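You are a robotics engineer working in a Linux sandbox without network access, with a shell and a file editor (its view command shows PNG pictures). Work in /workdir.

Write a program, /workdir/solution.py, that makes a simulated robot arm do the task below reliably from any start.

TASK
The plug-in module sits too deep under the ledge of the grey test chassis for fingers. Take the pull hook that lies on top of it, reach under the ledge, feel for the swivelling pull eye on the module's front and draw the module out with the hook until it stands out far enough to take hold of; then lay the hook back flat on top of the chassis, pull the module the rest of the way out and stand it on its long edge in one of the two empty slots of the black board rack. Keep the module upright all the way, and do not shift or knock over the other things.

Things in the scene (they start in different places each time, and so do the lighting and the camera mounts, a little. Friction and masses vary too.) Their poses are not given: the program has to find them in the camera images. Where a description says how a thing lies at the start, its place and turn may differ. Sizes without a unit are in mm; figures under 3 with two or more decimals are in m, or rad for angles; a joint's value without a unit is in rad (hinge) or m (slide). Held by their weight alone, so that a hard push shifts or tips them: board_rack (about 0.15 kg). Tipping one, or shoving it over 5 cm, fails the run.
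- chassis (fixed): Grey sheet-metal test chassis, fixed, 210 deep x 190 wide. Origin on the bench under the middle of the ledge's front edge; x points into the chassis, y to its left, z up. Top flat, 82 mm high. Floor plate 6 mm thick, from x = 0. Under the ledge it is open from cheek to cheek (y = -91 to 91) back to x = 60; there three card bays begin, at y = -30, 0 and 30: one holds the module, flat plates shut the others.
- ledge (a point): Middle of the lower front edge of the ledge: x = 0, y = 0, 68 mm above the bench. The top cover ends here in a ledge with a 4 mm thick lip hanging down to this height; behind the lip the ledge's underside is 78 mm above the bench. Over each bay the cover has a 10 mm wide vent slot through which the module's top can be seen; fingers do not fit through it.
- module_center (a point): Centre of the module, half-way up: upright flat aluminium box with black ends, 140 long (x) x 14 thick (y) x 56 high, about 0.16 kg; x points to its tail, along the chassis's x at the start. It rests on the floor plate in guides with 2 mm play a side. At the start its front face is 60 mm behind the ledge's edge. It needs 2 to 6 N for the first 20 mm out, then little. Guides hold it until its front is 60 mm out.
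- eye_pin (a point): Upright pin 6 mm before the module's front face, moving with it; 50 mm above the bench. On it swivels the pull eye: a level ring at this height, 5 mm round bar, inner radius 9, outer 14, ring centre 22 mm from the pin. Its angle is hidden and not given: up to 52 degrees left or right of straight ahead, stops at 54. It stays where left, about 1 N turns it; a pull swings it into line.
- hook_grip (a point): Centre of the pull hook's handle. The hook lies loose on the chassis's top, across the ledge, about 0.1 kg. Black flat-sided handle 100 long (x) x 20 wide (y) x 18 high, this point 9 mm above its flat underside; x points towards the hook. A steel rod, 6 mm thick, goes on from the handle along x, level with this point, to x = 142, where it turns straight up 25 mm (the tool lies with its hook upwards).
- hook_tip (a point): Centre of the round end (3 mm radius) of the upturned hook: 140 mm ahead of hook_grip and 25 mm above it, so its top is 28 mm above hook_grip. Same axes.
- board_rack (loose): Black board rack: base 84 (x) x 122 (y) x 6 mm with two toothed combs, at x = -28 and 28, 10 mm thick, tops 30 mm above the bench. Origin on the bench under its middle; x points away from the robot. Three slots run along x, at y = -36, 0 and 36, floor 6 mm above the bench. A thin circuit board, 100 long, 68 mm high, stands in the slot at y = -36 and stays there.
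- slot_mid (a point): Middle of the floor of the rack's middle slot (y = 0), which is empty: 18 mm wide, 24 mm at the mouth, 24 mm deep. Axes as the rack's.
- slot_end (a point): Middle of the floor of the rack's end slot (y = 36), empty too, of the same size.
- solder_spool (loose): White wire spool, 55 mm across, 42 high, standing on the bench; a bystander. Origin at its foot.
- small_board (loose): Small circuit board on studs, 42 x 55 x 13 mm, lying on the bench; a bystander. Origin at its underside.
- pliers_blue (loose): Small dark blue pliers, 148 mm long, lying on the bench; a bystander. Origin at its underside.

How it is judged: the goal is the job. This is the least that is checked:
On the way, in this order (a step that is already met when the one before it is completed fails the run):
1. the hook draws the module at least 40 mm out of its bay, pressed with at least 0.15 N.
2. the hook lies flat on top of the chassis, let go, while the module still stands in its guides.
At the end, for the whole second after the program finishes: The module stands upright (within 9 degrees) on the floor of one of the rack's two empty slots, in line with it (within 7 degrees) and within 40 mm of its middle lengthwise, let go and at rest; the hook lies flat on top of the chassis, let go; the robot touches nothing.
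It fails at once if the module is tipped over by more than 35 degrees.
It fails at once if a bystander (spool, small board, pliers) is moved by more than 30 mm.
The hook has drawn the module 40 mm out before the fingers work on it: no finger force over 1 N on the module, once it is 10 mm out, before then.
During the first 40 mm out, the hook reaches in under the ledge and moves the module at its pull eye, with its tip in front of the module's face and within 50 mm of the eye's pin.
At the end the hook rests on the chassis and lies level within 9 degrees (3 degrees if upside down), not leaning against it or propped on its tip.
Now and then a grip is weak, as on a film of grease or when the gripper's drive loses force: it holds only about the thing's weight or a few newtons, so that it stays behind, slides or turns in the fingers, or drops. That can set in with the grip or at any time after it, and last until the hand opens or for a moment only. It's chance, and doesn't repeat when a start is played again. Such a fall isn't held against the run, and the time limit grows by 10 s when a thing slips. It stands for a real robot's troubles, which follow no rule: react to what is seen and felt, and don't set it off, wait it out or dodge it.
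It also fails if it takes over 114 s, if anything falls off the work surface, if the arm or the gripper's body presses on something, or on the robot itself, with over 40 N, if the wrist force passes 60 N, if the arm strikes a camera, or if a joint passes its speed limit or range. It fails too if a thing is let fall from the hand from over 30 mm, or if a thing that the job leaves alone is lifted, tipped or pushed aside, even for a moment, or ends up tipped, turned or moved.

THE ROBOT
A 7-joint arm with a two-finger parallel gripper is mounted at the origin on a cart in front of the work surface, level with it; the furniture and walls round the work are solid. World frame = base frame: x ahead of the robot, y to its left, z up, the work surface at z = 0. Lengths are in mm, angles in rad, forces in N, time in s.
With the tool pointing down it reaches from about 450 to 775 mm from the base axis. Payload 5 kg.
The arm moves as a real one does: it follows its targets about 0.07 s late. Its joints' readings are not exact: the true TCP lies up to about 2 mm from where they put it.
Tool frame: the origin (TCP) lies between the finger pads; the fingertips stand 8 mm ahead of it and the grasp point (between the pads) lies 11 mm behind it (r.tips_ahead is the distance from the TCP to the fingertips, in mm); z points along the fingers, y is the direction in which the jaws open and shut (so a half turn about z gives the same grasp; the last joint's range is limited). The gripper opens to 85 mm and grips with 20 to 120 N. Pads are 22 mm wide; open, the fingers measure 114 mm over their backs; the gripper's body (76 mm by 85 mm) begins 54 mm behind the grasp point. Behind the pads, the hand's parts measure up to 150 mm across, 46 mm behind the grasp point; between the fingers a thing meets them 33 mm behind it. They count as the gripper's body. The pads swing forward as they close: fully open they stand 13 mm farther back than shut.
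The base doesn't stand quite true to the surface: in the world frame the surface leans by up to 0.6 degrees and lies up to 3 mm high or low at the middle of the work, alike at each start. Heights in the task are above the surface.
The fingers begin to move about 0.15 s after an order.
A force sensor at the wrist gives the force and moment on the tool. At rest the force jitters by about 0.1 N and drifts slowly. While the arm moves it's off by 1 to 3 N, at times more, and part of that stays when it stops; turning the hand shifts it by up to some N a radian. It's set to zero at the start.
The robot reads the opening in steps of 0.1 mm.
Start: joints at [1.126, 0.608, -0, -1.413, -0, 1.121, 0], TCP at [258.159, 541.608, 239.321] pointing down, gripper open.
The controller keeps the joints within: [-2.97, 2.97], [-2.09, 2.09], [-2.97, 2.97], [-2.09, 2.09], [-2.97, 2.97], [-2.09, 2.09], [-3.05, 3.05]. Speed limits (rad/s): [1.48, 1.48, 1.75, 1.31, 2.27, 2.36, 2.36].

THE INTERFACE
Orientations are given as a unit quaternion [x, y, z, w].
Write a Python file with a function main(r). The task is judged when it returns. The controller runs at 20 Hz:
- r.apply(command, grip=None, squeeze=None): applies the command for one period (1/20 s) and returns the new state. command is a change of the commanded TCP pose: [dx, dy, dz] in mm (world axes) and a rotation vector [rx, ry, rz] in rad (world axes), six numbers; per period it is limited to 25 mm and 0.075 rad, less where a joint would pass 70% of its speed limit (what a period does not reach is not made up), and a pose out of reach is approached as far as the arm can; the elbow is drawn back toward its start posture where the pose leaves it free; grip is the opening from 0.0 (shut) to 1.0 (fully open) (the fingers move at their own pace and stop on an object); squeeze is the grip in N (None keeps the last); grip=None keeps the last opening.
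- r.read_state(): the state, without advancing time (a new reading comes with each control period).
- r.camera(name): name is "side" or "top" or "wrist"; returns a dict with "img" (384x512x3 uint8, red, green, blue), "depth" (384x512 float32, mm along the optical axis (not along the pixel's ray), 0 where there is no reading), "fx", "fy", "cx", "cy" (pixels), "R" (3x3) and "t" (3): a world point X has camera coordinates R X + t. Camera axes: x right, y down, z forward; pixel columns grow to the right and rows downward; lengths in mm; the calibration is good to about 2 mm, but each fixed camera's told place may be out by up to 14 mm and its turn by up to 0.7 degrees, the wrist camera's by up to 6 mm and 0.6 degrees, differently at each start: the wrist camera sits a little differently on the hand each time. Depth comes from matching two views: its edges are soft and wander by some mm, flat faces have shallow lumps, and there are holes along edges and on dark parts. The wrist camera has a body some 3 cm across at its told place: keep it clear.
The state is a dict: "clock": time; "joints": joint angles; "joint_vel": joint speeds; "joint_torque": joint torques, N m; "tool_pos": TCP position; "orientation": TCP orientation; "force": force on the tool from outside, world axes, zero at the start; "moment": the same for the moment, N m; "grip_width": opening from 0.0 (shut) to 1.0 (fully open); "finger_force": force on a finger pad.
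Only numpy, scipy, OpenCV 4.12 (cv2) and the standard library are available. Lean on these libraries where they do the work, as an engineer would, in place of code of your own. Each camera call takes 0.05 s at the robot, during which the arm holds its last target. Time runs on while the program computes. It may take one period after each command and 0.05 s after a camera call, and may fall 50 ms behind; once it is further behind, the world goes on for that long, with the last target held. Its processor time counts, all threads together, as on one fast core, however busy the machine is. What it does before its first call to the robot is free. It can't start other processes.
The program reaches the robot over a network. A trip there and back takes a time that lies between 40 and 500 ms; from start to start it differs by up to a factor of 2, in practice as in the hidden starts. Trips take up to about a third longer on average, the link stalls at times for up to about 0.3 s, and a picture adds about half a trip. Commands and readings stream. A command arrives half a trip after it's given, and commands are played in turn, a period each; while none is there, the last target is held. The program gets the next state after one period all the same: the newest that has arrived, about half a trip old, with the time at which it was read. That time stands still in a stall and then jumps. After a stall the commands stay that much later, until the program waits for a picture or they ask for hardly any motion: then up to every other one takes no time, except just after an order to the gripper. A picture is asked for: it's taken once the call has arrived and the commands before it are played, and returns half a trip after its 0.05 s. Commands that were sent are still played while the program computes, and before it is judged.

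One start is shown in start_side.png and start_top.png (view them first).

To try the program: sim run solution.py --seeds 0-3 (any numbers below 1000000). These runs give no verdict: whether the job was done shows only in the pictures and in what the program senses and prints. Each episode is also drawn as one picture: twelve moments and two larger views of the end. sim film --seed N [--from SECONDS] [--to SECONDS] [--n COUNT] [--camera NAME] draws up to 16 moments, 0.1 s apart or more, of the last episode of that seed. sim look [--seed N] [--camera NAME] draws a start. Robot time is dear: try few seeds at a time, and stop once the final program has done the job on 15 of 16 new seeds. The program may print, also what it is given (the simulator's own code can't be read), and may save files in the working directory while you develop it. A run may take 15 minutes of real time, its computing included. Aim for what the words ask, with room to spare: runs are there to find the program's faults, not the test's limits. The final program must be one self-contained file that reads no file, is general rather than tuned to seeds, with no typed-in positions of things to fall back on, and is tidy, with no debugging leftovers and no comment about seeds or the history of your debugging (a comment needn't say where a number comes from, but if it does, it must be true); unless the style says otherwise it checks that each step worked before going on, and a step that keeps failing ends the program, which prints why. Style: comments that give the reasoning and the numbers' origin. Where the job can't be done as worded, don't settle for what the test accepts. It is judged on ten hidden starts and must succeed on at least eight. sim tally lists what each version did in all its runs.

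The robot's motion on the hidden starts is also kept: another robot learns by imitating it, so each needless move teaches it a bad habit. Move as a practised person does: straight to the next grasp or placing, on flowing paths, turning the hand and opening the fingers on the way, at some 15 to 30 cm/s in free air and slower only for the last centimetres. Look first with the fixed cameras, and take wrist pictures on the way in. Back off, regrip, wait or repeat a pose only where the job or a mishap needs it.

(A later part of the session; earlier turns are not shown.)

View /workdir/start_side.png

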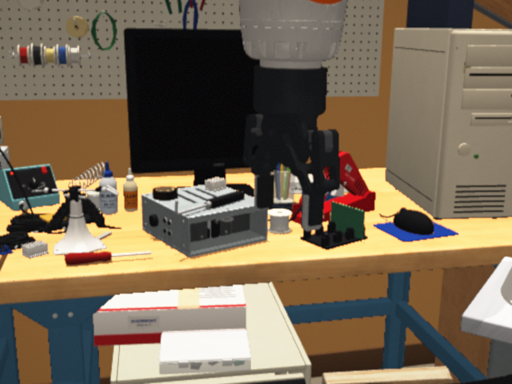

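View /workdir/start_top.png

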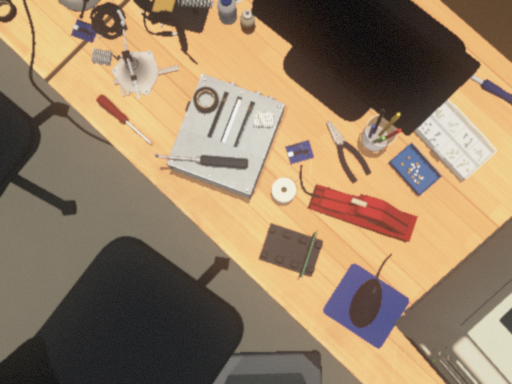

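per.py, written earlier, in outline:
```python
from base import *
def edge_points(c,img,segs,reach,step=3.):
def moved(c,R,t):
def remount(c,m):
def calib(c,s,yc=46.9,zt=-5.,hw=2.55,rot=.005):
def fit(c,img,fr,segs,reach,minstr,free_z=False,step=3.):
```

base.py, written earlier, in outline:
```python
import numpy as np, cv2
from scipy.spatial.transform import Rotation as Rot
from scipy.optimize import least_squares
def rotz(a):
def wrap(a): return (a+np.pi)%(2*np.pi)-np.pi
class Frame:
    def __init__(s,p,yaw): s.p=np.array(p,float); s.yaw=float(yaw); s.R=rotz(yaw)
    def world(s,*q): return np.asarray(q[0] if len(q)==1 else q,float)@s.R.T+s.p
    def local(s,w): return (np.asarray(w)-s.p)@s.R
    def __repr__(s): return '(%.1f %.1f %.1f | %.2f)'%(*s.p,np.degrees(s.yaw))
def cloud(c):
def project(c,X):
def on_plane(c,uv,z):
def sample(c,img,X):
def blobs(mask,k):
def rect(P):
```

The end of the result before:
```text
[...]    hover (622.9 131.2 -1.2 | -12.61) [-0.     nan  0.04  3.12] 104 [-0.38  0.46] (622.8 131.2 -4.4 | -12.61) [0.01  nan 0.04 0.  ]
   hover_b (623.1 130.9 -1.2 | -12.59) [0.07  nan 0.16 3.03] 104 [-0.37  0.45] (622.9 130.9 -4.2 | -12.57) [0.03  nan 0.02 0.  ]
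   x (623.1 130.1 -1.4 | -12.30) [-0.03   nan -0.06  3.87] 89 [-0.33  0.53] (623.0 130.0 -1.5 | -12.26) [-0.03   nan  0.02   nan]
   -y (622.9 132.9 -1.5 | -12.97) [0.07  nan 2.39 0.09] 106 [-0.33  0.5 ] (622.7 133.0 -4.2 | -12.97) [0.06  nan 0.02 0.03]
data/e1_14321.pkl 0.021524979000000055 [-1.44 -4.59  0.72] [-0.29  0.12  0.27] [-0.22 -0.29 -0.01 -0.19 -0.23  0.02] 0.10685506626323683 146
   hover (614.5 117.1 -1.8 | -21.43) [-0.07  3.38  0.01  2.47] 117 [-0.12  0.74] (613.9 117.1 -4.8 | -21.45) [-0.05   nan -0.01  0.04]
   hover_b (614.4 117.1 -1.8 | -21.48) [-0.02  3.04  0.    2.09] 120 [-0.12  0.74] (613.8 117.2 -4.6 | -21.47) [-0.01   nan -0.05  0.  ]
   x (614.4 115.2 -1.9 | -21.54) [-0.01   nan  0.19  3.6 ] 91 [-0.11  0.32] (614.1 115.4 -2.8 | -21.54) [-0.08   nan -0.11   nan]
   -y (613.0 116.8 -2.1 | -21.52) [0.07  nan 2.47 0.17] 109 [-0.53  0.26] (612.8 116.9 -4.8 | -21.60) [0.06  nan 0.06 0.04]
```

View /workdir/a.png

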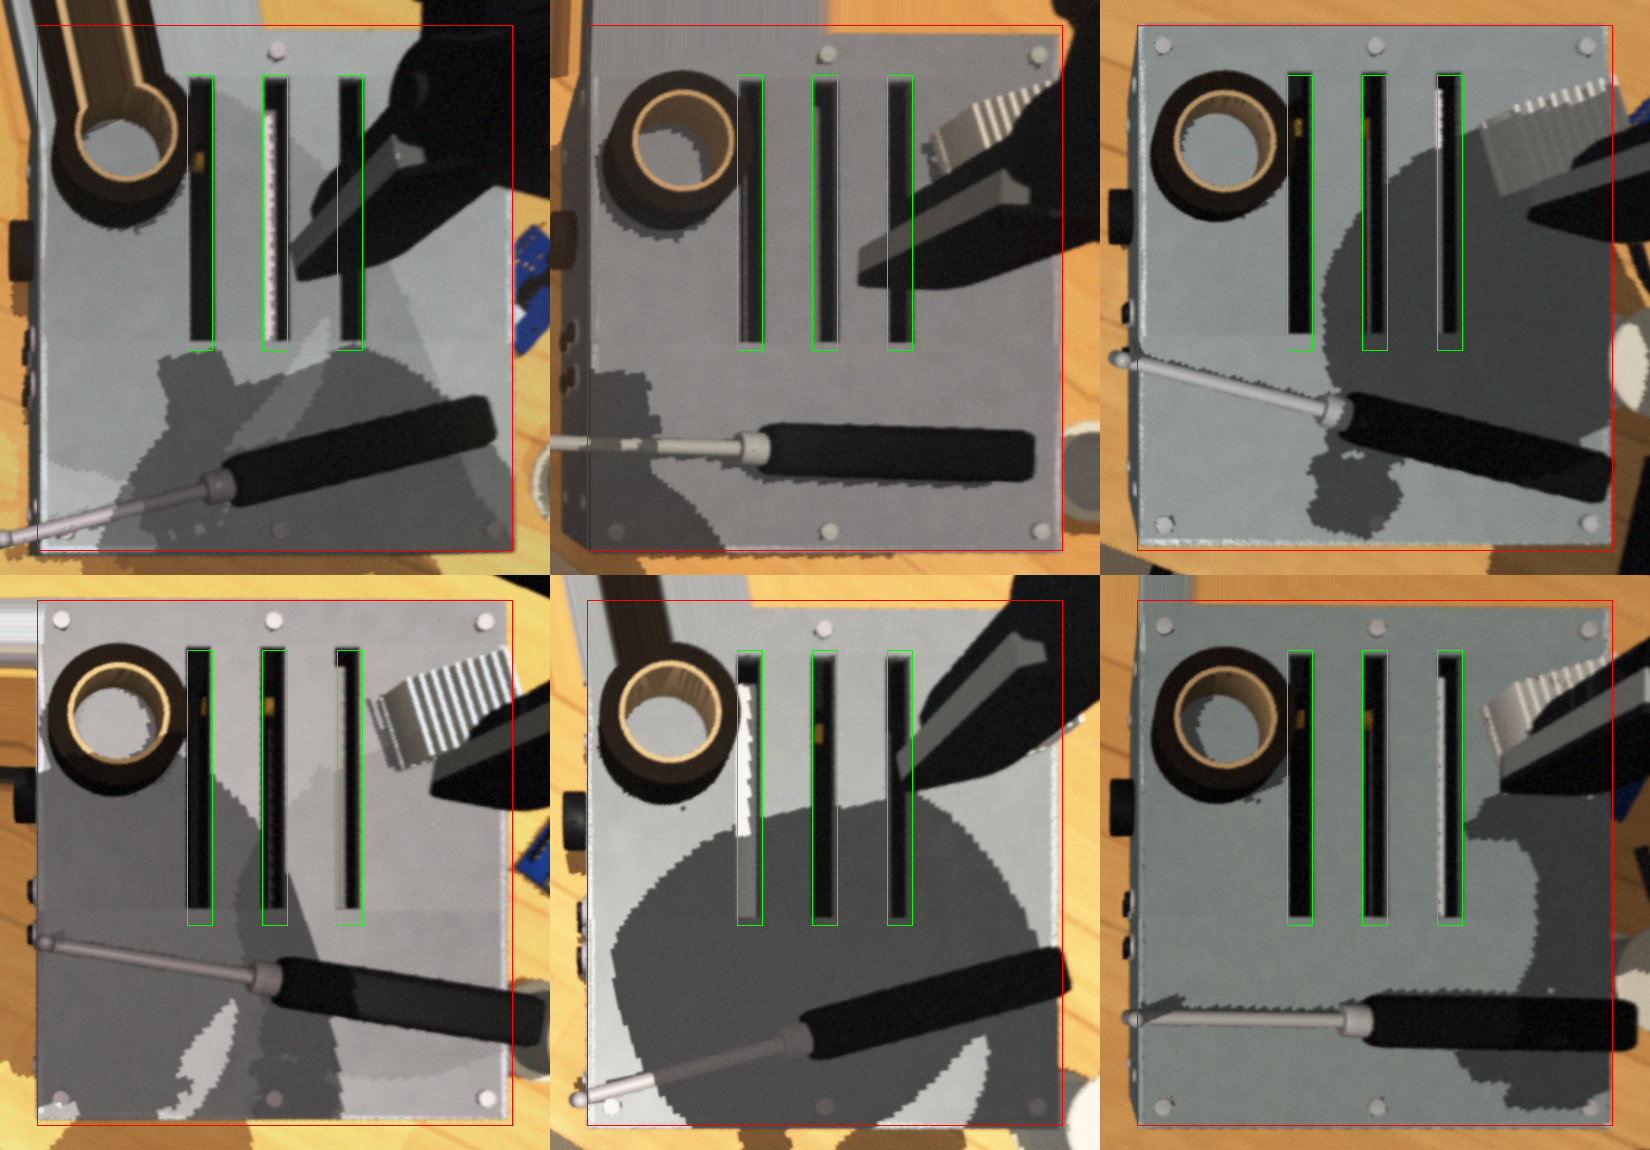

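```bash
cd /workdir; cat >> per.py <<'E'
def greyness(c):
    i=c['img'].astype('f4'); return -(i[...,0]-i[...,2])/(i[...,0]+i[...,2]+20)
def silhouette(c,fr,x0,x1,y0,y1,z0,z1,trim=5):
    o=fr.local(-c['R'].T@c['t']); S=[]
    for x,s in ((x0,-1),(x1,1)):
        z=z0 if s*(o[0]-x)>0 else z1; S.append(((x,y0+trim,z),(x,y1-trim,z),(s,0,0),1))
    for y,s in ((y0,-1),(y1,1)):
        z=z0 if s*(o[1]-y)>0 else z1; S.append(((x0+trim,y,z),(x1-trim,y,z),(0,s,0),1))
    return S
def chassis2(c,ch0):
    ch,mask,h,lean=chassis(c,ch0); ch,res,n=fit(c,mask,ch,LID,(30,8),.4)
    S=silhouette(c,ch,0,210,-95,95,0,82)
    return ch,S,h
E
cat > t3.py <<'E'
from per import *
import pickle,glob,time,sys
np.set_printoptions(precision=2,suppress=True,linewidth=170)
ims=[]
for f in sorted(glob.glob('data/e1_*')):
    D=pickle.load(open(f,'rb')); w={n:(c,p,s) for n,c,p,s in D['w']}
    m,res,sd,n=calib(w['start'][0],w['start'][2],*map(float,sys.argv[1:])); print(f,m[:3],np.degrees(m[3:]))
    ps=[]
    for k in ('hover','hover_b','x','-y'):
        c=remount(w[k][0],m); ch,S,h=chassis2(c,Frame(*D['fr'][0]))
        g=greyness(c)
        ch,res,n=fit(c,g,ch,S,(6,3),.08)
        c2,res2,n2=fit(c,g,ch,S,(3,),.08,True)
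        lg=np.log(c['img'].astype('f4').mean(2)+10)
        V=[((90,y+s*5,82),(185,y+s*5,82),(0,-s,0),0) for y in (-30,0,30) for s in (-1,1)]
        X,U,N,St,I=edge_points(moved(c,ch.R,ch.p),lg,V,3); r=((project(c,ch.world(X))-U)*N).sum(1)
        print('  %8s'%k,ch,res,n,c2,res2,np.array([np.median(r[I==i]) for i in range(6)]))
        ps.append(ch.world(40,0,0))
    print('     ',ch.local(ps[2])-ch.local(ps[1]),ch.local(ps[3])-ch.local(ps[1]))
E
python3 t3.py 2>/dev/null
```

```text
data/e1_13875.pkl [-0.96  1.43 -0.98] [-0.14 -0.07 -0.2 ]
     hover (643.7 138.6 -2.7 | -21.69) [0.08 0.22 0.02 0.  ] 161 (643.7 138.5 -2.9 | -21.67) [ 0.05  0.1  -0.03 -0.08] [-0.56 -0.81 -0.91 -0.04 -0.71 -0.76]
   hover_b (643.7 138.5 -2.7 | -21.70) [0.05 0.2  0.03 0.03] 160 (643.7 138.4 -2.8 | -21.68) [ 0.03  0.1  -0.02 -0.05] [-0.69 -0.72 -0.9  -0.05 -0.72 -0.8 ]
         x (643.7 139.0 -3.0 | -21.63) [-0.01   nan -0.14 -0.21] 133 (643.8 139.0 -2.6 | -21.65) [-0.     nan  0.05 -0.04] [ 0.03 -0.62  0.72 -2.12  0.14 -0.98]
        -y (643.8 138.7 -3.0 | -21.73) [-0.01   nan -0.15 -0.81] 144 (643.8 138.7 -2.0 | -21.74) [0.01  nan 0.   0.01] [-1.05 -0.95  0.09 -1.09 -0.66 -1.07]
      [-0.18  0.49 -0.29] [-0.03  0.21 -0.34]
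data/e1_13944.pkl [ 3.07 -3.4   3.23] [-0.14 -0.11 -0.14]
     hover (637.3 141.5 -0.4 | -5.81) [0.08 2.74 1.36 0.21] 137 (637.0 141.1 -2.3 | -5.76) [ 0.1   0.64 -0.06  0.02] [-1.09  0.16 -0.87 -2.53 -0.76 -0.21]
   hover_b (637.3 141.4 -0.4 | -5.82) [0.07 2.87 1.32 0.18] 138 (637.0 140.9 -2.4 | -5.78) [ 0.09  0.46 -0.16  0.02] [-0.99  0.05 -0.88 -2.53 -0.79 -0.24]
         x (637.2 142.1 -0.7 | -5.72) [0.03  nan 0.42 1.99] 91 (636.4 141.6 -2.5 | -5.75) [0.07  nan 0.08 0.02] [ 1.16 -1.83  2.16 -1.53  1.51 -1.84]
        -y (636.3 141.1 -0.8 | -5.93) [0.01  nan  nan 0.04] 91 (636.3 141.1 -0.8 | -5.93) [0.    nan  nan 0.03] [-0.7  -0.46  0.02 -1.2  -0.42 -1.83]
      [-0.18  0.79 -0.25] [-0.99 -0.44 -0.35]
data/e1_14053.pkl [-3.54 -4.19  3.72] [-0.26 -0.4  -0.29]
     hover (605.7 119.8 -1.4 | -23.07) [1.37 0.41 0.71 0.2 ] 193 (606.0 119.3 -2.7 | -23.05) [ 0.04  0.09 -0.29 -0.01] [  nan -1.39 -2.44 -0.59 -1.73 -1.25]
   hover_b (605.8 119.8 -1.3 | -23.12) [1.45 0.34 0.66 0.28] 174 (606.1 119.2 -2.7 | -23.02) [ 0.05  0.07 -0.24 -0.01] [-1.74 -1.33 -2.57 -0.44 -1.76 -1.24]
         x (606.8 118.7 -1.5 | -22.86) [-0.07   nan  0.86  0.38] 136 (606.5 119.1 -2.4 | -22.94) [-0.08   nan  0.05  0.01] [-0.92 -0.46  0.18 -0.75  0.26 -1.4 ]
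        -y (605.7 118.6 -1.6 | -23.01) [-0.05  2.11  0.17  0.16] 158 (605.7 118.7 -2.1 | -23.04) [-0.06  1.61  0.05 -0.14] [ 0.46 -1.48 -0.39 -1.89  0.07 -1.9 ]
      [ 1.35 -0.44 -0.18] [ 0.44 -1.1  -0.29]
data/e1_14199.pkl [-2.59  3.53  1.94] [-0.05 -0.06  0.33]
     hover (643.4 126.8 -1.4 | -18.18) [2.34 0.2  0.89 0.76] 137 (644.2 125.9 -3.3 | -18.00) [ 0.08  0.13 -0.25 -0.05] [-1.54 -0.04 -1.48 -0.69 -1.07 -0.79]
   hover_b (643.5 126.7 -1.4 | -18.18) [2.37 0.21 0.99 0.66] 138 (644.2 125.8 -3.3 | -18.00) [ 0.07  0.13 -0.26 -0.04] [-1.54  0.11 -1.52 -0.66 -1.22 -0.69]
         x (645.1 125.8 -1.6 | -17.97) [-0.01   nan  1.12  0.4 ] 130 (644.8 126.2 -2.8 | -18.01) [0.    nan 0.1  0.03] [ 0.01  0.62 -0.27 -0.31 -0.16 -0.43]
        -y (644.3 125.8 -1.7 | -17.96) [0.    nan 0.15 0.68] 149 (644.3 126.0 -2.7 | -18.03) [-0.02   nan  0.01 -0.01] [ 0.19 -1.48 -0.39 -1.9   0.25 -1.74]
      [ 1.81 -0.13 -0.2 ] [ 1.06 -0.38 -0.3 ]
data/e1_14253.pkl [-1.45 -1.13  5.45] [-0.17 -0.21 -0.12]
     hover (621.9 132.6 -1.2 | -12.76) [0.13 2.23 0.9  0.59] 131 (621.7 132.1 -3.1 | -12.72) [ 0.06  0.21 -0.28 -0.14] [-1.89 -1.86 -1.78 -0.71 -0.47 -0.22]
   hover_b (621.9 132.4 -1.2 | -12.78) [0.09 2.12 0.86 0.49] 131 (621.7 132.0 -3.1 | -12.73) [ 0.09  0.18 -0.3  -0.19] [-1.67 -0.56 -1.78 -0.66 -0.48 -0.14]
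         x (622.6 132.8 -1.4 | -12.94) [-0.03   nan  0.97  0.82] 127 (622.0 132.9 -2.8 | -12.87) [-0.01   nan  0.17  0.02] [-0.74 -0.46  0.13 -0.66  0.85 -1.37]
        -y (621.7 132.1 -1.5 | -12.69) [-0.1    nan  0.07  0.37] 136 (621.7 132.2 -1.9 | -12.71) [-0.12   nan -0.03  0.04] [-0.27 -1.7  -0.24 -1.9  -0.58 -1.57]
      [ 0.62  0.36 -0.24] [-0.12 -0.32 -0.26]
data/e1_14321.pkl [-1.44 -4.59  0.72] [-0.29  0.12  0.27]
     hover (613.3 118.3 -1.8 | -21.62) [0.28 1.31 0.26 0.25] 169 (613.2 118.0 -3.1 | -21.60) [ 0.04  0.12 -0.51 -0.05] [-2.45 -1.13 -2.03 -1.31 -1.19 -1.85]
   hover_b (613.3 118.3 -1.8 | -21.62) [0.31 1.32 0.31 0.22] 170 (613.1 118.1 -3.0 | -21.62) [ 0.05  0.16 -0.46 -0.07] [-2.44 -1.17 -1.94 -1.4  -1.17 -1.83]
         x (613.4 116.9 -1.9 | -21.59) [-0.01   nan  0.17  0.03] 136 (613.4 116.9 -1.8 | -21.59) [0.01  nan 0.02 0.04] [-0.95 -0.51  0.07 -0.59  0.03 -1.1 ]
        -y (611.8 116.6 -2.1 | -21.63) [-0.09  1.81  0.06 -0.  ] 164 (611.8 116.6 -2.2 | -21.63) [-0.08  1.71  0.04 -0.08] [-0.01 -1.24 -0.66 -1.56 -0.04 -1.85]
      [ 0.57 -1.26 -0.03] [-0.73 -2.11 -0.24]
```

```bash
cd /workdir; cat > nom.py <<'E'
def locate_chassis(c,guess):
    ch,S,h=chassis2(c,guess); g=greyness(c)
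    ch,res,n=fit(c,g,ch,S,(6,),.08); z0=ch.p[2]
    ch,res,n=fit(c,g,ch,S,(4,3),.08,True)
    W=cloud(c); L=ch.local(W)
    print('chassis',ch,res,n,z0)
    return ch,h,L
def locate_hook(c,ch,h,guess):
    v,u=np.mgrid[:384,:512]; uv=np.stack([u,v],-1)
    ok=(h>5)&(h<45); P=on_plane(c,uv[ok],ch.p[2]+82+h[ok]); hh=h[ok]; f=guess
    for w in (22,14):
        L=f.local(P); b=(abs(L[:,1])<w)&(L[:,0]>-45)&(L[:,0]<128)&(hh<22); xs=[];ys=[]
        for x in range(-45,128,8):
            k=b&(L[:,0]>x)&(L[:,0]<=x+8)
            if k.sum()>20: xs.append(x+4); ys.append(np.percentile(L[k,1],[5,95]).mean())
        from scipy.stats import theilslopes
        s,y0=theilslopes(ys,xs,method='joint')[:2]; f=Frame(f.world(0,y0,0),f.yaw+np.arctan(s))
    L=f.local(P); k=(abs(L[:,1])<8)&(abs(L[:,0]-140)<20)&(hh>30)
    tip=f.local(on_plane(c,uv[ok][k].mean(0),ch.p[2]+116))
    f=Frame(f.world(tip[0]-140,0,0),f.yaw); f.p[2]=ch.p[2]+91
    g=-np.log(c['img'].astype('f4').max(2)+10)
    f2,res,n=fit(c,g,f,silhouette(c,f,-50,50,-10,10,-6,6,3),(5,3),.2,step=1.5)
    print('hook',f,tip,k.sum(),f.local(f2.p),np.degrees(f2.yaw-f.yaw),res)
    return f
def find_bay(top,ch0,h,L,c,ch):
    sc=[];br=[]
    for y in (-30,0,30):
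        X,Y=np.meshgrid(np.arange(90,160,1.),np.arange(-3,3.1,1)); Q=np.stack([X,Y+y,0*X+82],-1)
        d=sample(c,h.astype('f4'),ch.world(Q)); sc.append((np.nanmedian(d),np.mean(abs(d+18)<7)))
        br.append(sample(top,top['img'].astype('f4').mean(2),ch0.world(Q)).mean())
    print('bay',np.round(sc,2).tolist(),br)
    return (-30,0,30)[int(np.argmax([s[1] for s in sc]))]
def main(r):
    a=Arm(r); top=r.camera('top'); w=r.camera('wrist'); ch0,hk,rk=survey(top); m=calib(w,a.state)[0]
    look=lambda: remount(r.camera('wrist'),m)
    p=hk.world(45,0,0)
    a.move((p[0],p[1],205,hk.yaw,280,0),grip=.55)
    c=look(); ch,h,L=locate_chassis(c,ch0)
    hk=locate_hook(c,ch,h,Frame(ch.world(ch0.local(hk.p)),hk.yaw+ch.yaw-ch0.yaw)); bay=find_bay(top,ch0,h,L,c,ch)
    rk=Frame(ch.world(ch0.local(rk.p)),rk.yaw+ch.yaw-ch0.yaw)
    G=28; DZ=2.
    at=lambda f,x,y,z,v,b=0,yaw=0:(*f.world(x,y,z),f.yaw+yaw,v,b)
    r.mark('grasp')
    a.move(at(hk,G,0,35,220,20),at(hk,G,0,DZ,90))
    a.wait(.7,grip=0,squeeze=80); r.mark('lift')
    tip=lambda x,y,z,v,b=0:at(ch,x-140+G,bay+y,z-28+DZ,v,b)
    a.move(at(hk,G,0,35,150,25),tip(-25,-40,145,260,50),tip(-25,-40,55,200,0))
    look(); r.mark('in')
    a.move(tip(45,-40,55,120,8),tip(33,-.5,55,60,1))
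    r.mark('swept')
    a.move(tip(32,-3,42,60,3),tip(39,15.3,42,60,3),tip(39,15.3,61,40,0)); r.mark('up')
    a.move(tip(29,8,61,40,8),tip(20,0,61,40,8),tip(-5,0,61,40)); r.mark('pull1'); look()
    a.move(tip(-86,0,61,120)); r.mark('pull2'); look(); r.camera('side')
    turn=np.sign(wrap(hk.yaw-ch.yaw))*np.pi/2
    rest=Frame(ch.world(45,-35*np.sign(turn),91),ch.yaw+turn)
    a.move(tip(-81,0,61,60,3),tip(-81,0,40,80,4),tip(-81,-32,40,120,12),tip(-81,-32,150,220,60),at(rest,G,0,35,260,25),at(rest,G,0,10,120,3),at(rest,G,0,DZ+.5,40))
    r.mark('release'); a.wait(.45,grip=.55)
    a.move(at(rest,G,0,36,150,15),at(ch,-26,bay,122,240))
    c=look(); L=ch.local(cloud(c)); P=L[(abs(L[...,2]-62)<4)&(L[...,0]<-5)&(L[...,0]>-100)&(abs(L[...,1]-bay)<15)]
    front=np.percentile(P[:,0],1); my=np.percentile(P[:,1],[5,95]).mean(); print('module',len(P),front,my-bay,np.median(P[:,2]))
    a.move(at(ch,-26,my,65,180,5),at(ch,-26,my,38,90)); r.mark('grasp2')
    a.wait(.7,grip=0,squeeze=80); r.mark('pull3')
    off=front+70+26; out=-26-(front+140)-10
    a.move(at(ch,-60,my,38.5,120,5),at(ch,out,my,39,150,6),at(ch,out-4,my-10,82,180,25),at(rk,-off+5,46,82,220))
    c=look(); r.mark('rack')
    g=-np.log(c['img'].astype('f4').max(2)+15)
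    S=silhouette(c,rk,-42,42,-61,61,0,6); S=[((S[0][0][0],-25,S[0][0][2]),(S[0][0][0],58,S[0][0][2]),*S[0][2:]),((S[1][0][0],-25,S[1][0][2]),(S[1][0][0],58,S[1][0][2]),*S[1][2:]),S[3]]
    rk2,res,n=fit(c,g,rk,S,(18,6,3),.3); print('rack',rk,rk2,res,n,fit(c,g,rk2,S,(3,),.3,True)); rk=rk2
    a.move(at(rk,-off+5,36,68,100,5),at(rk,-off+5,36,45,60,2),at(rk,-off+5,36,38.5,30)); r.mark('placed'); look()
    a.wait(.45,grip=.5); a.move(at(rk,-off+5,36,110,180)); look()
E
cat > rec.py <<'E'

_main=main
def main(r):
    import pickle,traceback
    class Rec:
        def __init__(s): s.tips_ahead=r.tips_ahead; s.log=[]; s.pics=[]; s.marks=[]
        def read_state(s): return r.read_state()
        def apply(s,c,**k):
            st=r.apply(c,**k); s.log.append((np.array(c),k,st)); return st
        def camera(s,n):
            c=r.camera(n); s.pics.append((n,len(s.log),c)); return c
        def mark(s,n): s.marks.append((n,len(s.log)))
    R=Rec(); s0=r.read_state()
    try: _main(R)
    except BaseException: traceback.print_exc(); print(traceback.format_exc())
    finally:
        t=R.pics[0][2]; key=round(-(t['R'].T@t['t'])[2]*100)
        print('log',key); pickle.dump(dict(log=R.log,pics=R.pics,marks=R.marks,s0=s0),open('data/r_%d.pkl'%key,'wb'))
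E
cat base.py mot.py per.py nom.py rec.py | grep -v '^from base' > run.py; sim run run.py --seeds 0-1
```

```text
seed 0: stopped at 5.17 s: the force at the wrist passed 60 N (5.17 s, 0.28 s of it while the program computed)
  peaks (forces smoothed over 0.04 s; joint_speed as a share of its limit): {'wrist_N': 61.76, 'joint_speed': 0.4}
  printed:
    Traceback (most recent call last):
      File "/workdir/run.py", line 280, in main
        try: _main(R)
             ~~~~~^^^
      File "/workdir/run.py", line 241, in main
        a.wait(.7,grip=0,squeeze=80); r.mark('lift')
        ~~~~~~^^^^^^^^^^^^^^^^^^^^^^
      File "/workdir/run.py", line 122, in wait
        for _ in range(round(t/DT)): s.step(**k); k={}
                                     ~~~~~~^^^^^
      File "/workdir/run.py", line 117, in step
        s.state=s.r.apply([*d[:3],0,0,d[3]],**k); s.pose=s.pose+d
                ~~~~~~~~~^^^^^^^^^^^^^^^^^^^^^^^
      File "/workdir/run.py", line 275, in apply
        st=r.apply(c,**k); s.log.append((np.array(c),k,st)); return st
    Over: ended
    chassis 211.3358917236328 190.19863891601562
    handle 100.180908203125 19.858577728271484
    rod [np.float32(27.120285), np.float32(1.0651398)]
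    rack 120.21105194091797 83.20848846435547 191
    chassis (605.9 119.6 -2.9 | -23.03) [ 0.01771311  0.07606921 -0.30450752 -0.0404472 ] 191 -1.3880951574336304
    hook (631.3 72.9 88.1 | 52.88) [ 1.43144470e+02 -2.94527734e-02  2.50000000e+01] 76 [-0.93600777 -0.06968175  0.        ] 0.0548624994217624 [0.11632035 2.0395629  0.31510289 0.29424756]
    bay [[-18.17, 0.82], [-28.07, 0.31], [-57.92, 0.03]] [np.float32(196.8772), np.float32(91.54447), np.float32(80.08051)]
    Traceback (most recent call last):
      File "/workdir/run.py", line 280, in main
        try: _main(R)
             ~~~~~^^^
      File "/workdir/run.py", line 241, in main
        a.wait(.7,grip=0,squeeze=80); r.mark('lift')
        ~~~~~~^^^^^^^^^^^^^^^^^^^^^^
      File "/workdir/run.py", line 122, in wait
        for _ in range(round(t/DT)): s.step(**k); k={}
                                     ~~~~~~^^^^^
      File "/workdir/run.py", line 117, in step
        s.state=s.r.apply([*d[:3],0,0,d[3]],**k); s.pose=s.pose+d
                ~~~~~~~~~^^^^^^^^^^^^^^^^^^^^^^^
      File "/workdir/run.py", line 275, in apply
        st=r.apply(c,**k); s.log.append((np.array(c),k,st)); return st
    Over: ended
    
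    log 140527
seed 1: stopped at 5.49 s: the force at the wrist passed 60 N (5.49 s, 0.22 s of it while the program computed)
  peaks (forces smoothed over 0.04 s; joint_speed as a share of its limit): {'wrist_N': 60.27, 'joint_speed': 0.41}
  printed:
    Traceback (most recent call last):
      File "/workdir/run.py", line 280, in main
        try: _main(R)
             ~~~~~^^^
      File "/workdir/run.py", line 241, in main
        a.wait(.7,grip=0,squeeze=80); r.mark('lift')
        ~~~~~~^^^^^^^^^^^^^^^^^^^^^^
      File "/workdir/run.py", line 122, in wait
        for _ in range(round(t/DT)): s.step(**k); k={}
                                     ~~~~~~^^^^^
      File "/workdir/run.py", line 117, in step
        s.state=s.r.apply([*d[:3],0,0,d[3]],**k); s.pose=s.pose+d
                ~~~~~~~~~^^^^^^^^^^^^^^^^^^^^^^^
      File "/workdir/run.py", line 275, in apply
        st=r.apply(c,**k); s.log.append((np.array(c),k,st)); return st
    Over: ended
    chassis 213.344482421875 194.6887664794922
    handle 98.69525146484375 21.528369903564453
    rod [np.float32(35.189026), np.float32(1.1868591)]
    rack 119.03044128417969 82.0611801147461 153
    chassis (636.7 141.2 -2.9 | -5.79) [ 0.13370844  0.34270272 -0.5473167  -0.0752141 ] 149 -0.4360890211098569
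    hook (675.3 117.6 88.1 | 82.66) [ 1.42775584e+02 -9.92217661e-02  2.50000000e+01] 101 [-1.55068543  0.54610757  0.        ] -0.2586081847364642 [-0.01091695  1.15792393  0.06233502  0.03177208]
    bay [[-13.93, 0.58], [-18.17, 0.84], [-30.37, 0.32]] [np.float32(102.65957), np.float32(184.6942), np.float32(87.77402)]
    Traceback (most recent call last):
      File "/workdir/run.py", line 280, in main
        try: _main(R)
             ~~~~~^^^
      File "/workdir/run.py", line 241, in main
        a.wait(.7,grip=0,squeeze=80); r.mark('lift')
        ~~~~~~^^^^^^^^^^^^^^^^^^^^^^
      File "/workdir/run.py", line 122, in wait
        for _ in range(round(t/DT)): s.step(**k); k={}
                                     ~~~~~~^^^^^
      File "/workdir/run.py", line 117, in step
        s.state=s.r.apply([*d[:3],0,0,d[3]],**k); s.pose=s.pose+d
                ~~~~~~~~~^^^^^^^^^^^^^^^^^^^^^^^
      File "/workdir/run.py", line 275, in apply
        st=r.apply(c,**k); s.log.append((np.array(c),k,st)); return st
    Over: ended
    
    log 139440
seed 0 drawn, picture: /workdir/pics/film_14_0.png
seed 1 drawn, picture: /workdir/pics/film_14_1.png
2 run
```

```bash
cd /workdir; cat > lg.py <<'E'
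import pickle,sys,numpy as np
np.set_printoptions(precision=2,suppress=True,linewidth=190)
D=pickle.load(open('data/r_%s.pkl'%sys.argv[1],'rb')); p=D['s0']['tool_pos'].copy(); M={i:n for n,i in D['marks']}; PI={i:n for n,i,c in D['pics']}
a=float(sys.argv[2]); b=float(sys.argv[3]); yaw=np.radians(float(sys.argv[4])) if len(sys.argv)>4 else 0
R=np.array([[np.cos(yaw),-np.sin(yaw),0],[np.sin(yaw),np.cos(yaw),0],[0,0,1]])
for i,(c,k,s) in enumerate(D['log']):
    p=p+c[:3]
    if a<=s['clock']<=b: print('%.2f'%s['clock'],p@R,s['tool_pos']@R,'F',s['force']@R,'M',s['moment']@R*10,'%.1f %.1f'%(s['grip_width']*85,s['finger_force']),k or '',M.get(i,''),PI.get(i,''))
E
python3 lg.py 140527 4.3 6; python3 lg.py 139440 4.5 6
```

```text
4.34 [648.88  95.74 119.44] [654.84  99.89 154.11] F [-0.72 -0.52 -1.09] M [-0.08  0.1   0.06] 46.7 0.0   
4.39 [648.56  95.51 115.06] [652.7   98.43 144.27] F [-1.17  0.83 -1.25] M [-0.06  0.22  0.03] 46.7 0.0   
4.44 [648.34  95.36 110.67] [650.98  97.25 135.75] F [-0.28 -0.53 -1.27] M [-0.23  0.25 -0.03] 46.7 0.0   
4.47 [648.21  95.27 106.28] [650.15  96.67 130.93] F [-0.04  0.53 -2.22] M [-0.11  0.27 -0.08] 46.7 0.0   
4.54 [648.19  95.25 101.88] [649.14  95.97 123.33] F [ 0.25  0.7  -1.18] M [0.03 0.13 0.  ] 46.7 0.0   
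4.58 [648.19  95.25  97.48] [648.81  95.72 119.53] F [ 0.11 -0.13 -0.48] M [-0.07  0.02 -0.  ] 46.7 0.0   
4.64 [648.19  95.25  93.42] [648.55  95.48 114.5 ] F [ 0.41  0.   -0.27] M [-0.15  0.13  0.01] 46.7 0.0   
4.68 [648.19  95.25  90.92] [648.37  95.36 110.85] F [-0.55 -1.12  0.42] M [-0.01  0.18 -0.02] 46.7 0.0   
4.74 [648.19  95.25  90.07] [648.23  95.26 105.74] F [ 0.05 -0.56  0.14] M [-0.03  0.   -0.09] 46.7 0.0   
4.78 [648.19  95.25  90.07] [648.2   95.24 102.08] F [-0.47 -0.47 -0.36] M [ 0.07  0.08 -0.07] 46.7 0.0 {'grip': 0, 'squeeze': 80}  
4.84 [648.19  95.25  90.07] [648.18  95.24  97.03] F [-0.1  -0.15 -0.22] M [0.07 0.1  0.02] 46.7 0.0   
4.89 [648.19  95.25  90.07] [648.1   95.23  93.3 ] F [ 0.04  0.02 -0.84] M [0.18 0.11 0.02] 46.7 0.0   
4.92 [648.19  95.25  90.07] [648.05  95.23  91.55] F [ 0.1   0.33 -1.46] M [ 0.22  0.04 -0.08] 46.7 0.0   
4.98 [648.19  95.25  90.07] [648.02  95.23  90.11] F [ 0.02  0.11 -1.09] M [0.06 0.06 0.08] 46.7 0.0   
5.03 [648.19  95.25  90.07] [648.08  95.23  89.94] F [-0.18  0.07 -0.55] M [0.05 0.03 0.04] 46.7 0.0   
4.54 [678.52 146.8  120.  ] [673.43 166.55 173.61] F [1.1  0.73 1.78] M [ 0.21  0.04 -0.02] 46.7 0.0   
4.58 [678.69 146.14 115.58] [674.29 163.08 165.29] F [ 0.62 -0.38  1.18] M [ 0.08  0.02 -0.09] 46.7 0.0   
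4.64 [678.82 145.69 111.13] [675.55 158.15 153.59] F [ 1.67 -0.13  0.27] M [ 0.1  -0.09 -0.02] 46.7 0.0   
4.67 [678.88 145.44 106.66] [676.21 155.44 147.12] F [ 0.82 -1.26 -1.28] M [-0.2  -0.12 -0.  ] 46.7 0.0   
4.74 [678.9  145.37 102.18] [677.41 150.89 135.75] F [ 1.52 -0.2  -0.75] M [-0.25 -0.18 -0.04] 46.7 0.0   
4.78 [678.9  145.37  97.71] [677.82 148.95 129.77] F [ 0.38 -0.94 -1.28] M [-0.37  0.01 -0.02] 46.7 0.0   
4.84 [678.9  145.37  93.53] [678.21 147.31 123.17] F [ 0.71  0.2  -0.46] M [-0.12 -0.06 -0.07] 46.7 0.0   
4.89 [678.9  145.37  90.94] [678.49 146.51 118.62] F [ 0.88 -0.03 -0.7 ] M [ 0.07 -0.3  -0.03] 46.7 0.0   
4.94 [678.9  145.37  90.06] [678.61 146.02 115.08] F [0.22 0.04 0.98] M [-0.01  0.08 -0.08] 46.7 0.0   
4.99 [678.9  145.37  90.06] [678.84 145.7  111.26] F [-0.06 -0.27  1.19] M [-0.   -0.13 -0.03] 46.7 0.0 {'grip': 0, 'squeeze': 80}  
5.04 [678.9  145.37  90.06] [678.92 145.45 106.9 ] F [-0.25  0.47  0.44] M [ 0.06 -0.02  0.02] 46.7 0.0   
5.09 [678.9  145.37  90.06] [678.93 145.35 102.41] F [-0.13  0.51  0.49] M [ 0.05 -0.02 -0.09] 46.7 0.0   
5.12 [678.9  145.37  90.06] [678.92 145.33  99.43] F [0.69 0.05 0.44] M [ 0.1  -0.1  -0.15] 46.7 0.0   
5.19 [678.9  145.37  90.06] [678.84 145.34  93.96] F [ 0.21  0.19 -0.23] M [-0.01 -0.04 -0.06] 46.7 0.0   
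5.23 [678.9  145.37  90.06] [678.77 145.34  91.58] F [ 0.46  1.39 -1.75] M [ 0.1  -0.02  0.01] 46.7 0.0   
5.29 [678.9  145.37  90.06] [678.72 145.34  90.11] F [-2.37 -0.03 12.69] M [-0.11  8.43  0.27] 46.7 7.5   
5.34 [678.9  145.37  90.06] [678.78 145.36  90.19] F [-2.81 -0.2   6.69] M [-0.96  8.26  0.37] 46.7 3.2
```

```bash
cd /workdir; sed '/^def main/,$d' nom.py > e2.py; cat >> e2.py <<'E'
def main(r):
    a=Arm(r); top=r.camera('top'); w=r.camera('wrist'); ch0,hk,rk=survey(top); m=calib(w,a.state)[0]
    look=lambda: remount(r.camera('wrist'),m)
    p=hk.world(45,0,0)
    a.move((p[0],p[1],205,hk.yaw,280,0),grip=20/85)
    c=look(); ch,h,L=locate_chassis(c,ch0); print('m',m)
    for q,z0 in ((ch.world(78,-15,0),97),):
        a.move((q[0],q[1],130,ch.yaw,200,10),(q[0],q[1],z0,ch.yaw,100,0)); a.wait(.6); f0=a.state['force'][2]; first=None
        while a.pose[2]>84:
            a.step(a.pose-[0,0,.08,0]); f=a.state['force'][2]-f0
            if f>2.5: print('touch',a.state['tool_pos'],f,a.state['grip_width']*85,'tcp-est lid',a.state['tool_pos'][2]-ch.p[2]-82); break
        for i in range(10): a.step(); print(round(a.pose[2],2),a.state['tool_pos'][2].round(2),(a.state['force'][2]-f0).round(1),end='; ')
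        a.move((q[0],q[1],130,ch.yaw,200,0))
E
cat base.py mot.py per.py e2.py rec.py | grep -v '^from base' > run.py; sim run run.py --seeds 0-4 | grep -v -e rod -e handle -e 'rack 1' -e 'chassis 2'
```

```text
seed 0: ran (11.82 s)
  peaks (forces smoothed over 0.04 s; joint_speed as a share of its limit): {'wrist_N': 11.1, 'joint_speed': 0.4}
  printed:
    chassis (605.9 119.6 -2.8 | -23.06) [ 0.0847016   0.09783467 -0.24587084 -0.0864365 ] 186 -1.3952127990815821
    m [-3.53498313 -4.18929182  3.72238252 -0.00458461 -0.00701439 -0.00501367]
    touch [671.80191383  75.23284294  92.1170164 ] 3.6561565313391244 20.020784543325522 tcp-est lid 12.902380458549686
    91.64 92.09 5.1; 91.64 92.07 6.9; 91.64 92.05 8.1; 91.64 92.05 8.1; 91.64 92.01 11.0; 91.64 92.02 10.8; 91.64 92.01 10.6; 91.64 92.01 10.6; 91.64 92.01 10.7; 91.64 92.01 10.8; log 140527
seed 1: ran (12.22 s)
  peaks (forces smoothed over 0.04 s; joint_speed as a share of its limit): {'wrist_N': 13.0, 'joint_speed': 0.41}
  printed:
    chassis (636.6 141.2 -3.0 | -5.82) [ 0.10844869  0.17762457 -0.69852162 -0.04172707] 135 -0.447581337195067
    m [ 3.05408630e+00 -3.40255169e+00  3.23011284e+00 -2.41827925e-03
     -1.94810579e-03 -2.47231997e-03]
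    touch [712.7197116  118.41838026  92.52608141] 3.2801340794839366 20.020784543325522 tcp-est lid 13.518186774706564
    91.88 92.49 4.8; 91.88 92.48 6.3; 91.88 92.45 7.7; 91.88 92.43 9.3; 91.88 92.41 10.4; 91.88 92.39 12.2; 91.88 92.38 12.9; 91.88 92.38 12.7; 91.88 92.38 12.6; 91.88 92.38 12.5; log 139440
seed 2: ran (12.33 s)
  peaks (forces smoothed over 0.04 s; joint_speed as a share of its limit): {'wrist_N': 12.42, 'joint_speed': 0.39}
  printed:
    chassis (612.9 117.9 -3.2 | -21.61) [ 8.03697429e-03 -1.33249532e-04 -3.29269743e-01  1.77179355e-02] 159 -1.7922151777286217
    m [-1.44971663e+00 -4.58151544e+00  7.17855165e-01 -5.12001577e-03
      2.00203462e-03  4.80796257e-03]
    touch [679.88455338  75.25362064  92.11852926] 3.1360795021598458 20.020784543325522 tcp-est lid 13.287538266610426
    91.56 92.09 4.7; 91.56 92.07 6.1; 91.56 92.05 7.5; 91.56 92.03 9.3; 91.56 92.0 11.2; 91.56 91.99 12.2; 91.56 91.99 11.9; 91.56 91.99 11.9; 91.56 91.99 11.7; 91.56 91.99 11.9; log 143213
seed 3: ran (12.42 s)
  peaks (forces smoothed over 0.04 s; joint_speed as a share of its limit): {'wrist_N': 13.56, 'joint_speed': 0.4}
  printed:
    chassis (621.5 132.2 -3.3 | -12.71) [-0.05910765  0.06190292 -0.31751423 -0.05104569] 148 -1.1801755123986055
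    m [-1.44505643e+00 -1.12948611e+00  5.44623436e+00 -2.94258985e-03
     -3.70325582e-03 -2.04383355e-03]
    touch [694.32533736 100.38374334  92.35130964] 2.730410406008221 20.020784543325522 tcp-est lid 13.679600294248274
    91.72 92.33 4.2; 91.72 92.31 5.8; 91.72 92.29 7.3; 91.72 92.26 8.9; 91.72 92.24 10.4; 91.72 92.22 11.9; 91.72 92.21 12.9; 91.72 92.21 12.8; 91.72 92.21 12.6; 91.72 92.21 12.5; log 142530
seed 4: ran (12.52 s)
  peaks (forces smoothed over 0.04 s; joint_speed as a share of its limit): {'wrist_N': 16.29, 'joint_speed': 0.4}
  printed:
    chassis (643.5 138.6 -3.1 | -21.69) [ 0.03067838  0.06741437 -0.10446774 -0.04416543] 146 -2.71141220390078
    m [-9.52877557e-01  1.42336455e+00 -9.85490697e-01 -2.45201873e-03
     -1.12735864e-03 -3.62095044e-03]
    touch [710.41369297  95.80190251  92.28257309] 2.6847577108944214 20.020784543325522 tcp-est lid 13.351229217031417
    91.48 92.26 4.3; 91.48 92.24 5.6; 91.48 92.21 7.0; 91.48 92.19 8.4; 91.48 92.16 9.9; 91.48 92.15 11.4; 91.48 92.13 12.9; 91.48 92.11 14.4; 91.48 92.1 15.3; 91.48 92.1 15.2; log 138746
seed 0 drawn, picture: /workdir/pics/film_19_0.png
seed 1 drawn, picture: /workdir/pics/film_19_1.png
seed 2 drawn, picture: /workdir/pics/film_19_2.png
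seed 3 drawn, picture: /workdir/pics/film_19_3.png
seed 4 drawn, picture: /workdir/pics/film_19_4.png
5 run
```

```bash
cd /workdir; cat base.py mot.py per.py nom.py | grep -v '^from base' > lib.py; cat > t4.py <<'E'
import lib, pickle, io, contextlib
from lib import *
np.set_printoptions(precision=2,suppress=True,linewidth=170)
T={140527:92.25,139440:92.65,143213:92.25,142530:92.45,138746:92.4}
G={'ratio':lib.greyness,'lin':lambda c:(c['img'][...,2].astype('f4')-c['img'][...,0])/200}
for gn,g in G.items():
  lib.greyness=g; print(gn)
  for k,z in T.items():
    D=pickle.load(open('data/r_%d.pkl'%k,'rb')); top,w,c=[p[2] for p in D['pics'][:3]]
    with contextlib.redirect_stdout(io.StringIO()): ch0,hk,rk=survey(top)
    m=calib(w,D['s0'],zt=-9.)[0]; c=remount(c,m); print(m[:3],'true z',z-90)
    ch,h,L=locate_chassis(c,ch0)
    if gn=='lin': hk=locate_hook(c,ch,h,Frame(ch.world(ch0.local(hk.p)),hk.yaw+ch.yaw-ch0.yaw))
E
python3 t4.py 2>/dev/null
```

```text
ratio
[-3.54 -2.92 -0.04] true z 2.25
chassis (605.9 119.5 1.2 | -23.06) [ 0.08  0.1  -0.25 -0.1 ] 187 2.6092171049324353
[ 3.05 -2.13 -0.55] true z 2.6500000000000057
chassis (636.6 141.2 1.0 | -5.82) [ 0.11  0.19 -0.71 -0.04] 134 3.5423658142157786
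[-1.45 -3.34 -3.04] true z 2.25
chassis (612.8 117.9 0.8 | -21.61) [ 0.01 -0.01 -0.35  0.01] 159 2.2300071909003805
[-1.45  0.16  1.66] true z 2.450000000000003
chassis (621.5 132.2 0.7 | -12.71) [-0.06  0.06 -0.31 -0.05] 148 2.8381410498184465
[-0.96  2.69 -4.75] true z 2.4000000000000057
chassis (643.5 138.5 0.9 | -21.69) [ 0.03  0.07 -0.09 -0.06] 144 1.2911916840232731
lin
[-3.54 -2.92 -0.04] true z 2.25
chassis (605.9 119.7 1.3 | -23.06) [ 0.15  0.16 -0.39 -0.13] 180 2.6092171049324353
hook (631.3 72.9 92.3 | 52.90) [143.04  -0.04  25.  ] 76 [-0.73 -0.07  0.  ] 0.07642068859092137 [0.07 2.19 0.36 0.28]
[ 3.05 -2.13 -0.55] true z 2.6500000000000057
chassis (636.5 141.3 1.2 | -5.79) [ 0.24  0.19 -0.56 -0.07] 126 3.5423658142157786
hook (674.3 117.7 92.2 | 82.01) [142.65   0.43  25.  ] 101 [-1.64 -0.59  0.  ] 0.4875370715658914 [ 0.22  0.82 -0.02 -0.02]
[-1.45 -3.34 -3.04] true z 2.25
chassis (612.9 117.9 0.9 | -21.62) [ 0.02  0.02 -0.32  0.  ] 153 2.2300071909003805
hook (637.2 62.5 91.9 | 67.56) [143.15  -0.5   25.  ] 76 [-0.42 -0.27  0.  ] -0.04717867287702494 [-0.05  2.33  0.24  0.19]
[-1.45  0.16  1.66] true z 2.450000000000003
chassis (621.5 132.1 0.7 | -12.69) [-0.05  0.05 -0.17 -0.01] 143 2.8381410498184465
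hook (661.1 84.2 91.7 | 92.48) [137.33  -0.21  25.  ] 75 [-0.75  0.11  0.  ] -0.006888324609812194 [-0.04  2.04  0.16  0.19]
[-0.96  2.69 -4.75] true z 2.4000000000000057
chassis (643.4 138.8 1.2 | -21.68) [ 0.06  0.17 -0.27 -0.03] 131 1.2911916840232731
hook (667.9 100.9 92.2 | 80.83) [138.84   1.02  25.  ] 72 [-0.71 -2.55  0.  ] 1.597759988899826 [0.01 1.63 0.17 0.11]
```

```bash
cd /workdir; sed -i 's/zt=-5\./zt=-9./; s/S=silhouette(c,ch,0,210,-95,95,0,82)/S=silhouette(c,ch,.5,209.5,-94.5,94.5,0,82)/' per.py; sed -i 's/DZ=2\./DZ=2.5/' nom.py
cat base.py mot.py per.py nom.py rec.py | grep -v '^from base' > run.py; sim run run.py --seeds 0-1 | grep -v -e rod -e handle -e 'rack 1' -e 'chassis 2'
```

```text
seed 0: stopped at 22.69 s: the force at the wrist passed 60 N (22.69 s, 0.18 s of it while the program computed)
  peaks (forces smoothed over 0.04 s; joint_speed as a share of its limit): {'wrist_N': 66.44, 'joint_speed': 0.46}
  printed:
    Traceback (most recent call last):
      File "/workdir/run.py", line 280, in main
        try: _main(R)
             ~~~~~^^^
      File "/workdir/run.py", line 260, in main
        a.move(at(ch,-60,my,38.5,120,5),at(ch,out,my,39,150,6),at(ch,out-4,my-10,82,180,25),at(rk,-off+5,46,82,220))
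        ~~~~~~^^^^^^^^^^^^^^^^^^^^^^^^^^^^^^^^^^^^^^^^^^^^^^^^^^^^^^^^^^^^^^^^^^^^^^^^^^^^^^^^^^^^^^^^^^^^^^^^^^^^^^
      File "/workdir/run.py", line 120, in move
        for p in plan(s.pose,legs): s.step(p,**k); k={}
                                    ~~~~~~^^^^^^^
      File "/workdir/run.py", line 117, in step
        s.state=s.r.apply([*d[:3],0,0,d[3]],**k); s.pose=s.pose+d
                ~~~~~~~~~^^^^^^^^^^^^^^^^^^^^^^^
      File "/workdir/run.py", line 275, in apply
        st=r.apply(c,**k); s.log.append((np.array(c),k,st)); return st
    Over: ended
    chassis (606.0 120.0 2.3 | -23.03) [ 0.04397205  0.11456112 -0.36919372 -0.06406067] 188 2.615423910303102
    hook (631.3 72.9 93.3 | 52.90) [ 1.42687846e+02 -4.54360260e-02  2.50000000e+01] 76 [ 0.07399182 -0.05917048  0.        ] 0.0487918452045768 [0.09955233 2.58799415 0.37228721 0.37277668]
    bay [[-18.03, 0.82], [-28.0, 0.3], [-57.4, 0.03]] [np.float32(196.8772), np.float32(91.54447), np.float32(80.08051)]
    module 1998 -58.62082709306707 -3.532817848019036 62.12796051075392
    Traceback (most recent call last):
      File "/workdir/run.py", line 280, in main
        try: _main(R)
             ~~~~~^^^
      File "/workdir/run.py", line 260, in main
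        a.move(at(ch,-60,my,38.5,120,5),at(ch,out,my,39,150,6),at(ch,out-4,my-10,82,180,25),at(rk,-off+5,46,82,220))
        ~~~~~~^^^^^^^^^^^^^^^^^^^^^^^^^^^^^^^^^^^^^^^^^^^^^^^^^^^^^^^^^^^^^^^^^^^^^^^^^^^^^^^^^^^^^^^^^^^^^^^^^^^^^^
      File "/workdir/run.py", line 120, in move
        for p in plan(s.pose,legs): s.step(p,**k); k={}
                                    ~~~~~~^^^^^^^
      File "/workdir/run.py", line 117, in step
        s.state=s.r.apply([*d[:3],0,0,d[3]],**k); s.pose=s.pose+d
                ~~~~~~~~~^^^^^^^^^^^^^^^^^^^^^^^
      File "/workdir/run.py", line 275, in apply
        st=r.apply(c,**k); s.log.append((np.array(c),k,st)); return st
    Over: ended
    
    log 140527
seed 1: stopped at 17.93 s: the force at the wrist passed 60 N (17.93 s, 0.19 s of it while the program computed)
  peaks (forces smoothed over 0.04 s; joint_speed as a share of its limit): {'wrist_N': 66.82, 'joint_speed': 0.49}
  printed:
    Traceback (most recent call last):
      File "/workdir/run.py", line 280, in main
        try: _main(R)
             ~~~~~^^^
      File "/workdir/run.py", line 252, in main
        a.move(tip(-81,0,61,60,3),tip(-81,0,40,80,4),tip(-81,-32,40,120,12),tip(-81,-32,150,220,60),at(rest,G,0,35,260,25),at(rest,G,0,10,120,3),at(rest,G,0,DZ+.5,40))
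        ~~~~~~^^^^^^^^^^^^^^^^^^^^^^^^^^^^^^^^^^^^^^^^^^^^^^^^^^^^^^^^^^^^^^^^^^^^^^^^^^^^^^^^^^^^^^^^^^^^^^^^^^^^^^^^^^^^^^^^^^^^^^^^^^^^^^^^^^^^^^^^^^^^^^^^^^^^^^^^^
      File "/workdir/run.py", line 120, in move
        for p in plan(s.pose,legs): s.step(p,**k); k={}
                                    ~~~~~~^^^^^^^
      File "/workdir/run.py", line 117, in step
        s.state=s.r.apply([*d[:3],0,0,d[3]],**k); s.pose=s.pose+d
                ~~~~~~~~~^^^^^^^^^^^^^^^^^^^^^^^
      File "/workdir/run.py", line 275, in apply
        st=r.apply(c,**k); s.log.append((np.array(c),k,st)); return st
    Over: ended
    chassis (636.4 141.8 2.3 | -5.80) [ 0.12869316  0.37747067 -0.57677192 -0.08031165] 147 3.5579792776611976
    hook (675.3 117.6 93.3 | 82.65) [ 1.42210078e+02 -6.50969672e-02  2.50000000e+01] 101 [-0.58839501  0.53511588  0.        ] -0.2502461515412584 [0.01365125 1.81627348 0.12326409 0.12893839]
    bay [[-13.41, 0.56], [-18.19, 0.83], [-33.77, 0.31]] [np.float32(102.65957), np.float32(184.6942), np.float32(87.77402)]
    Traceback (most recent call last):
      File "/workdir/run.py", line 280, in main
        try: _main(R)
             ~~~~~^^^
      File "/workdir/run.py", line 252, in main
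        a.move(tip(-81,0,61,60,3),tip(-81,0,40,80,4),tip(-81,-32,40,120,12),tip(-81,-32,150,220,60),at(rest,G,0,35,260,25),at(rest,G,0,10,120,3),at(rest,G,0,DZ+.5,40))
        ~~~~~~^^^^^^^^^^^^^^^^^^^^^^^^^^^^^^^^^^^^^^^^^^^^^^^^^^^^^^^^^^^^^^^^^^^^^^^^^^^^^^^^^^^^^^^^^^^^^^^^^^^^^^^^^^^^^^^^^^^^^^^^^^^^^^^^^^^^^^^^^^^^^^^^^^^^^^^^^
      File "/workdir/run.py", line 120, in move
        for p in plan(s.pose,legs): s.step(p,**k); k={}
                                    ~~~~~~^^^^^^^
      File "/workdir/run.py", line 117, in step
        s.state=s.r.apply([*d[:3],0,0,d[3]],**k); s.pose=s.pose+d
                ~~~~~~~~~^^^^^^^^^^^^^^^^^^^^^^^
      File "/workdir/run.py", line 275, in apply
        st=r.apply(c,**k); s.log.append((np.array(c),k,st)); return st
    Over: ended
    
    log 139440
seed 0 drawn, picture: /workdir/pics/film_21_0.png
seed 1 drawn, picture: /workdir/pics/film_21_1.png
2 run
```

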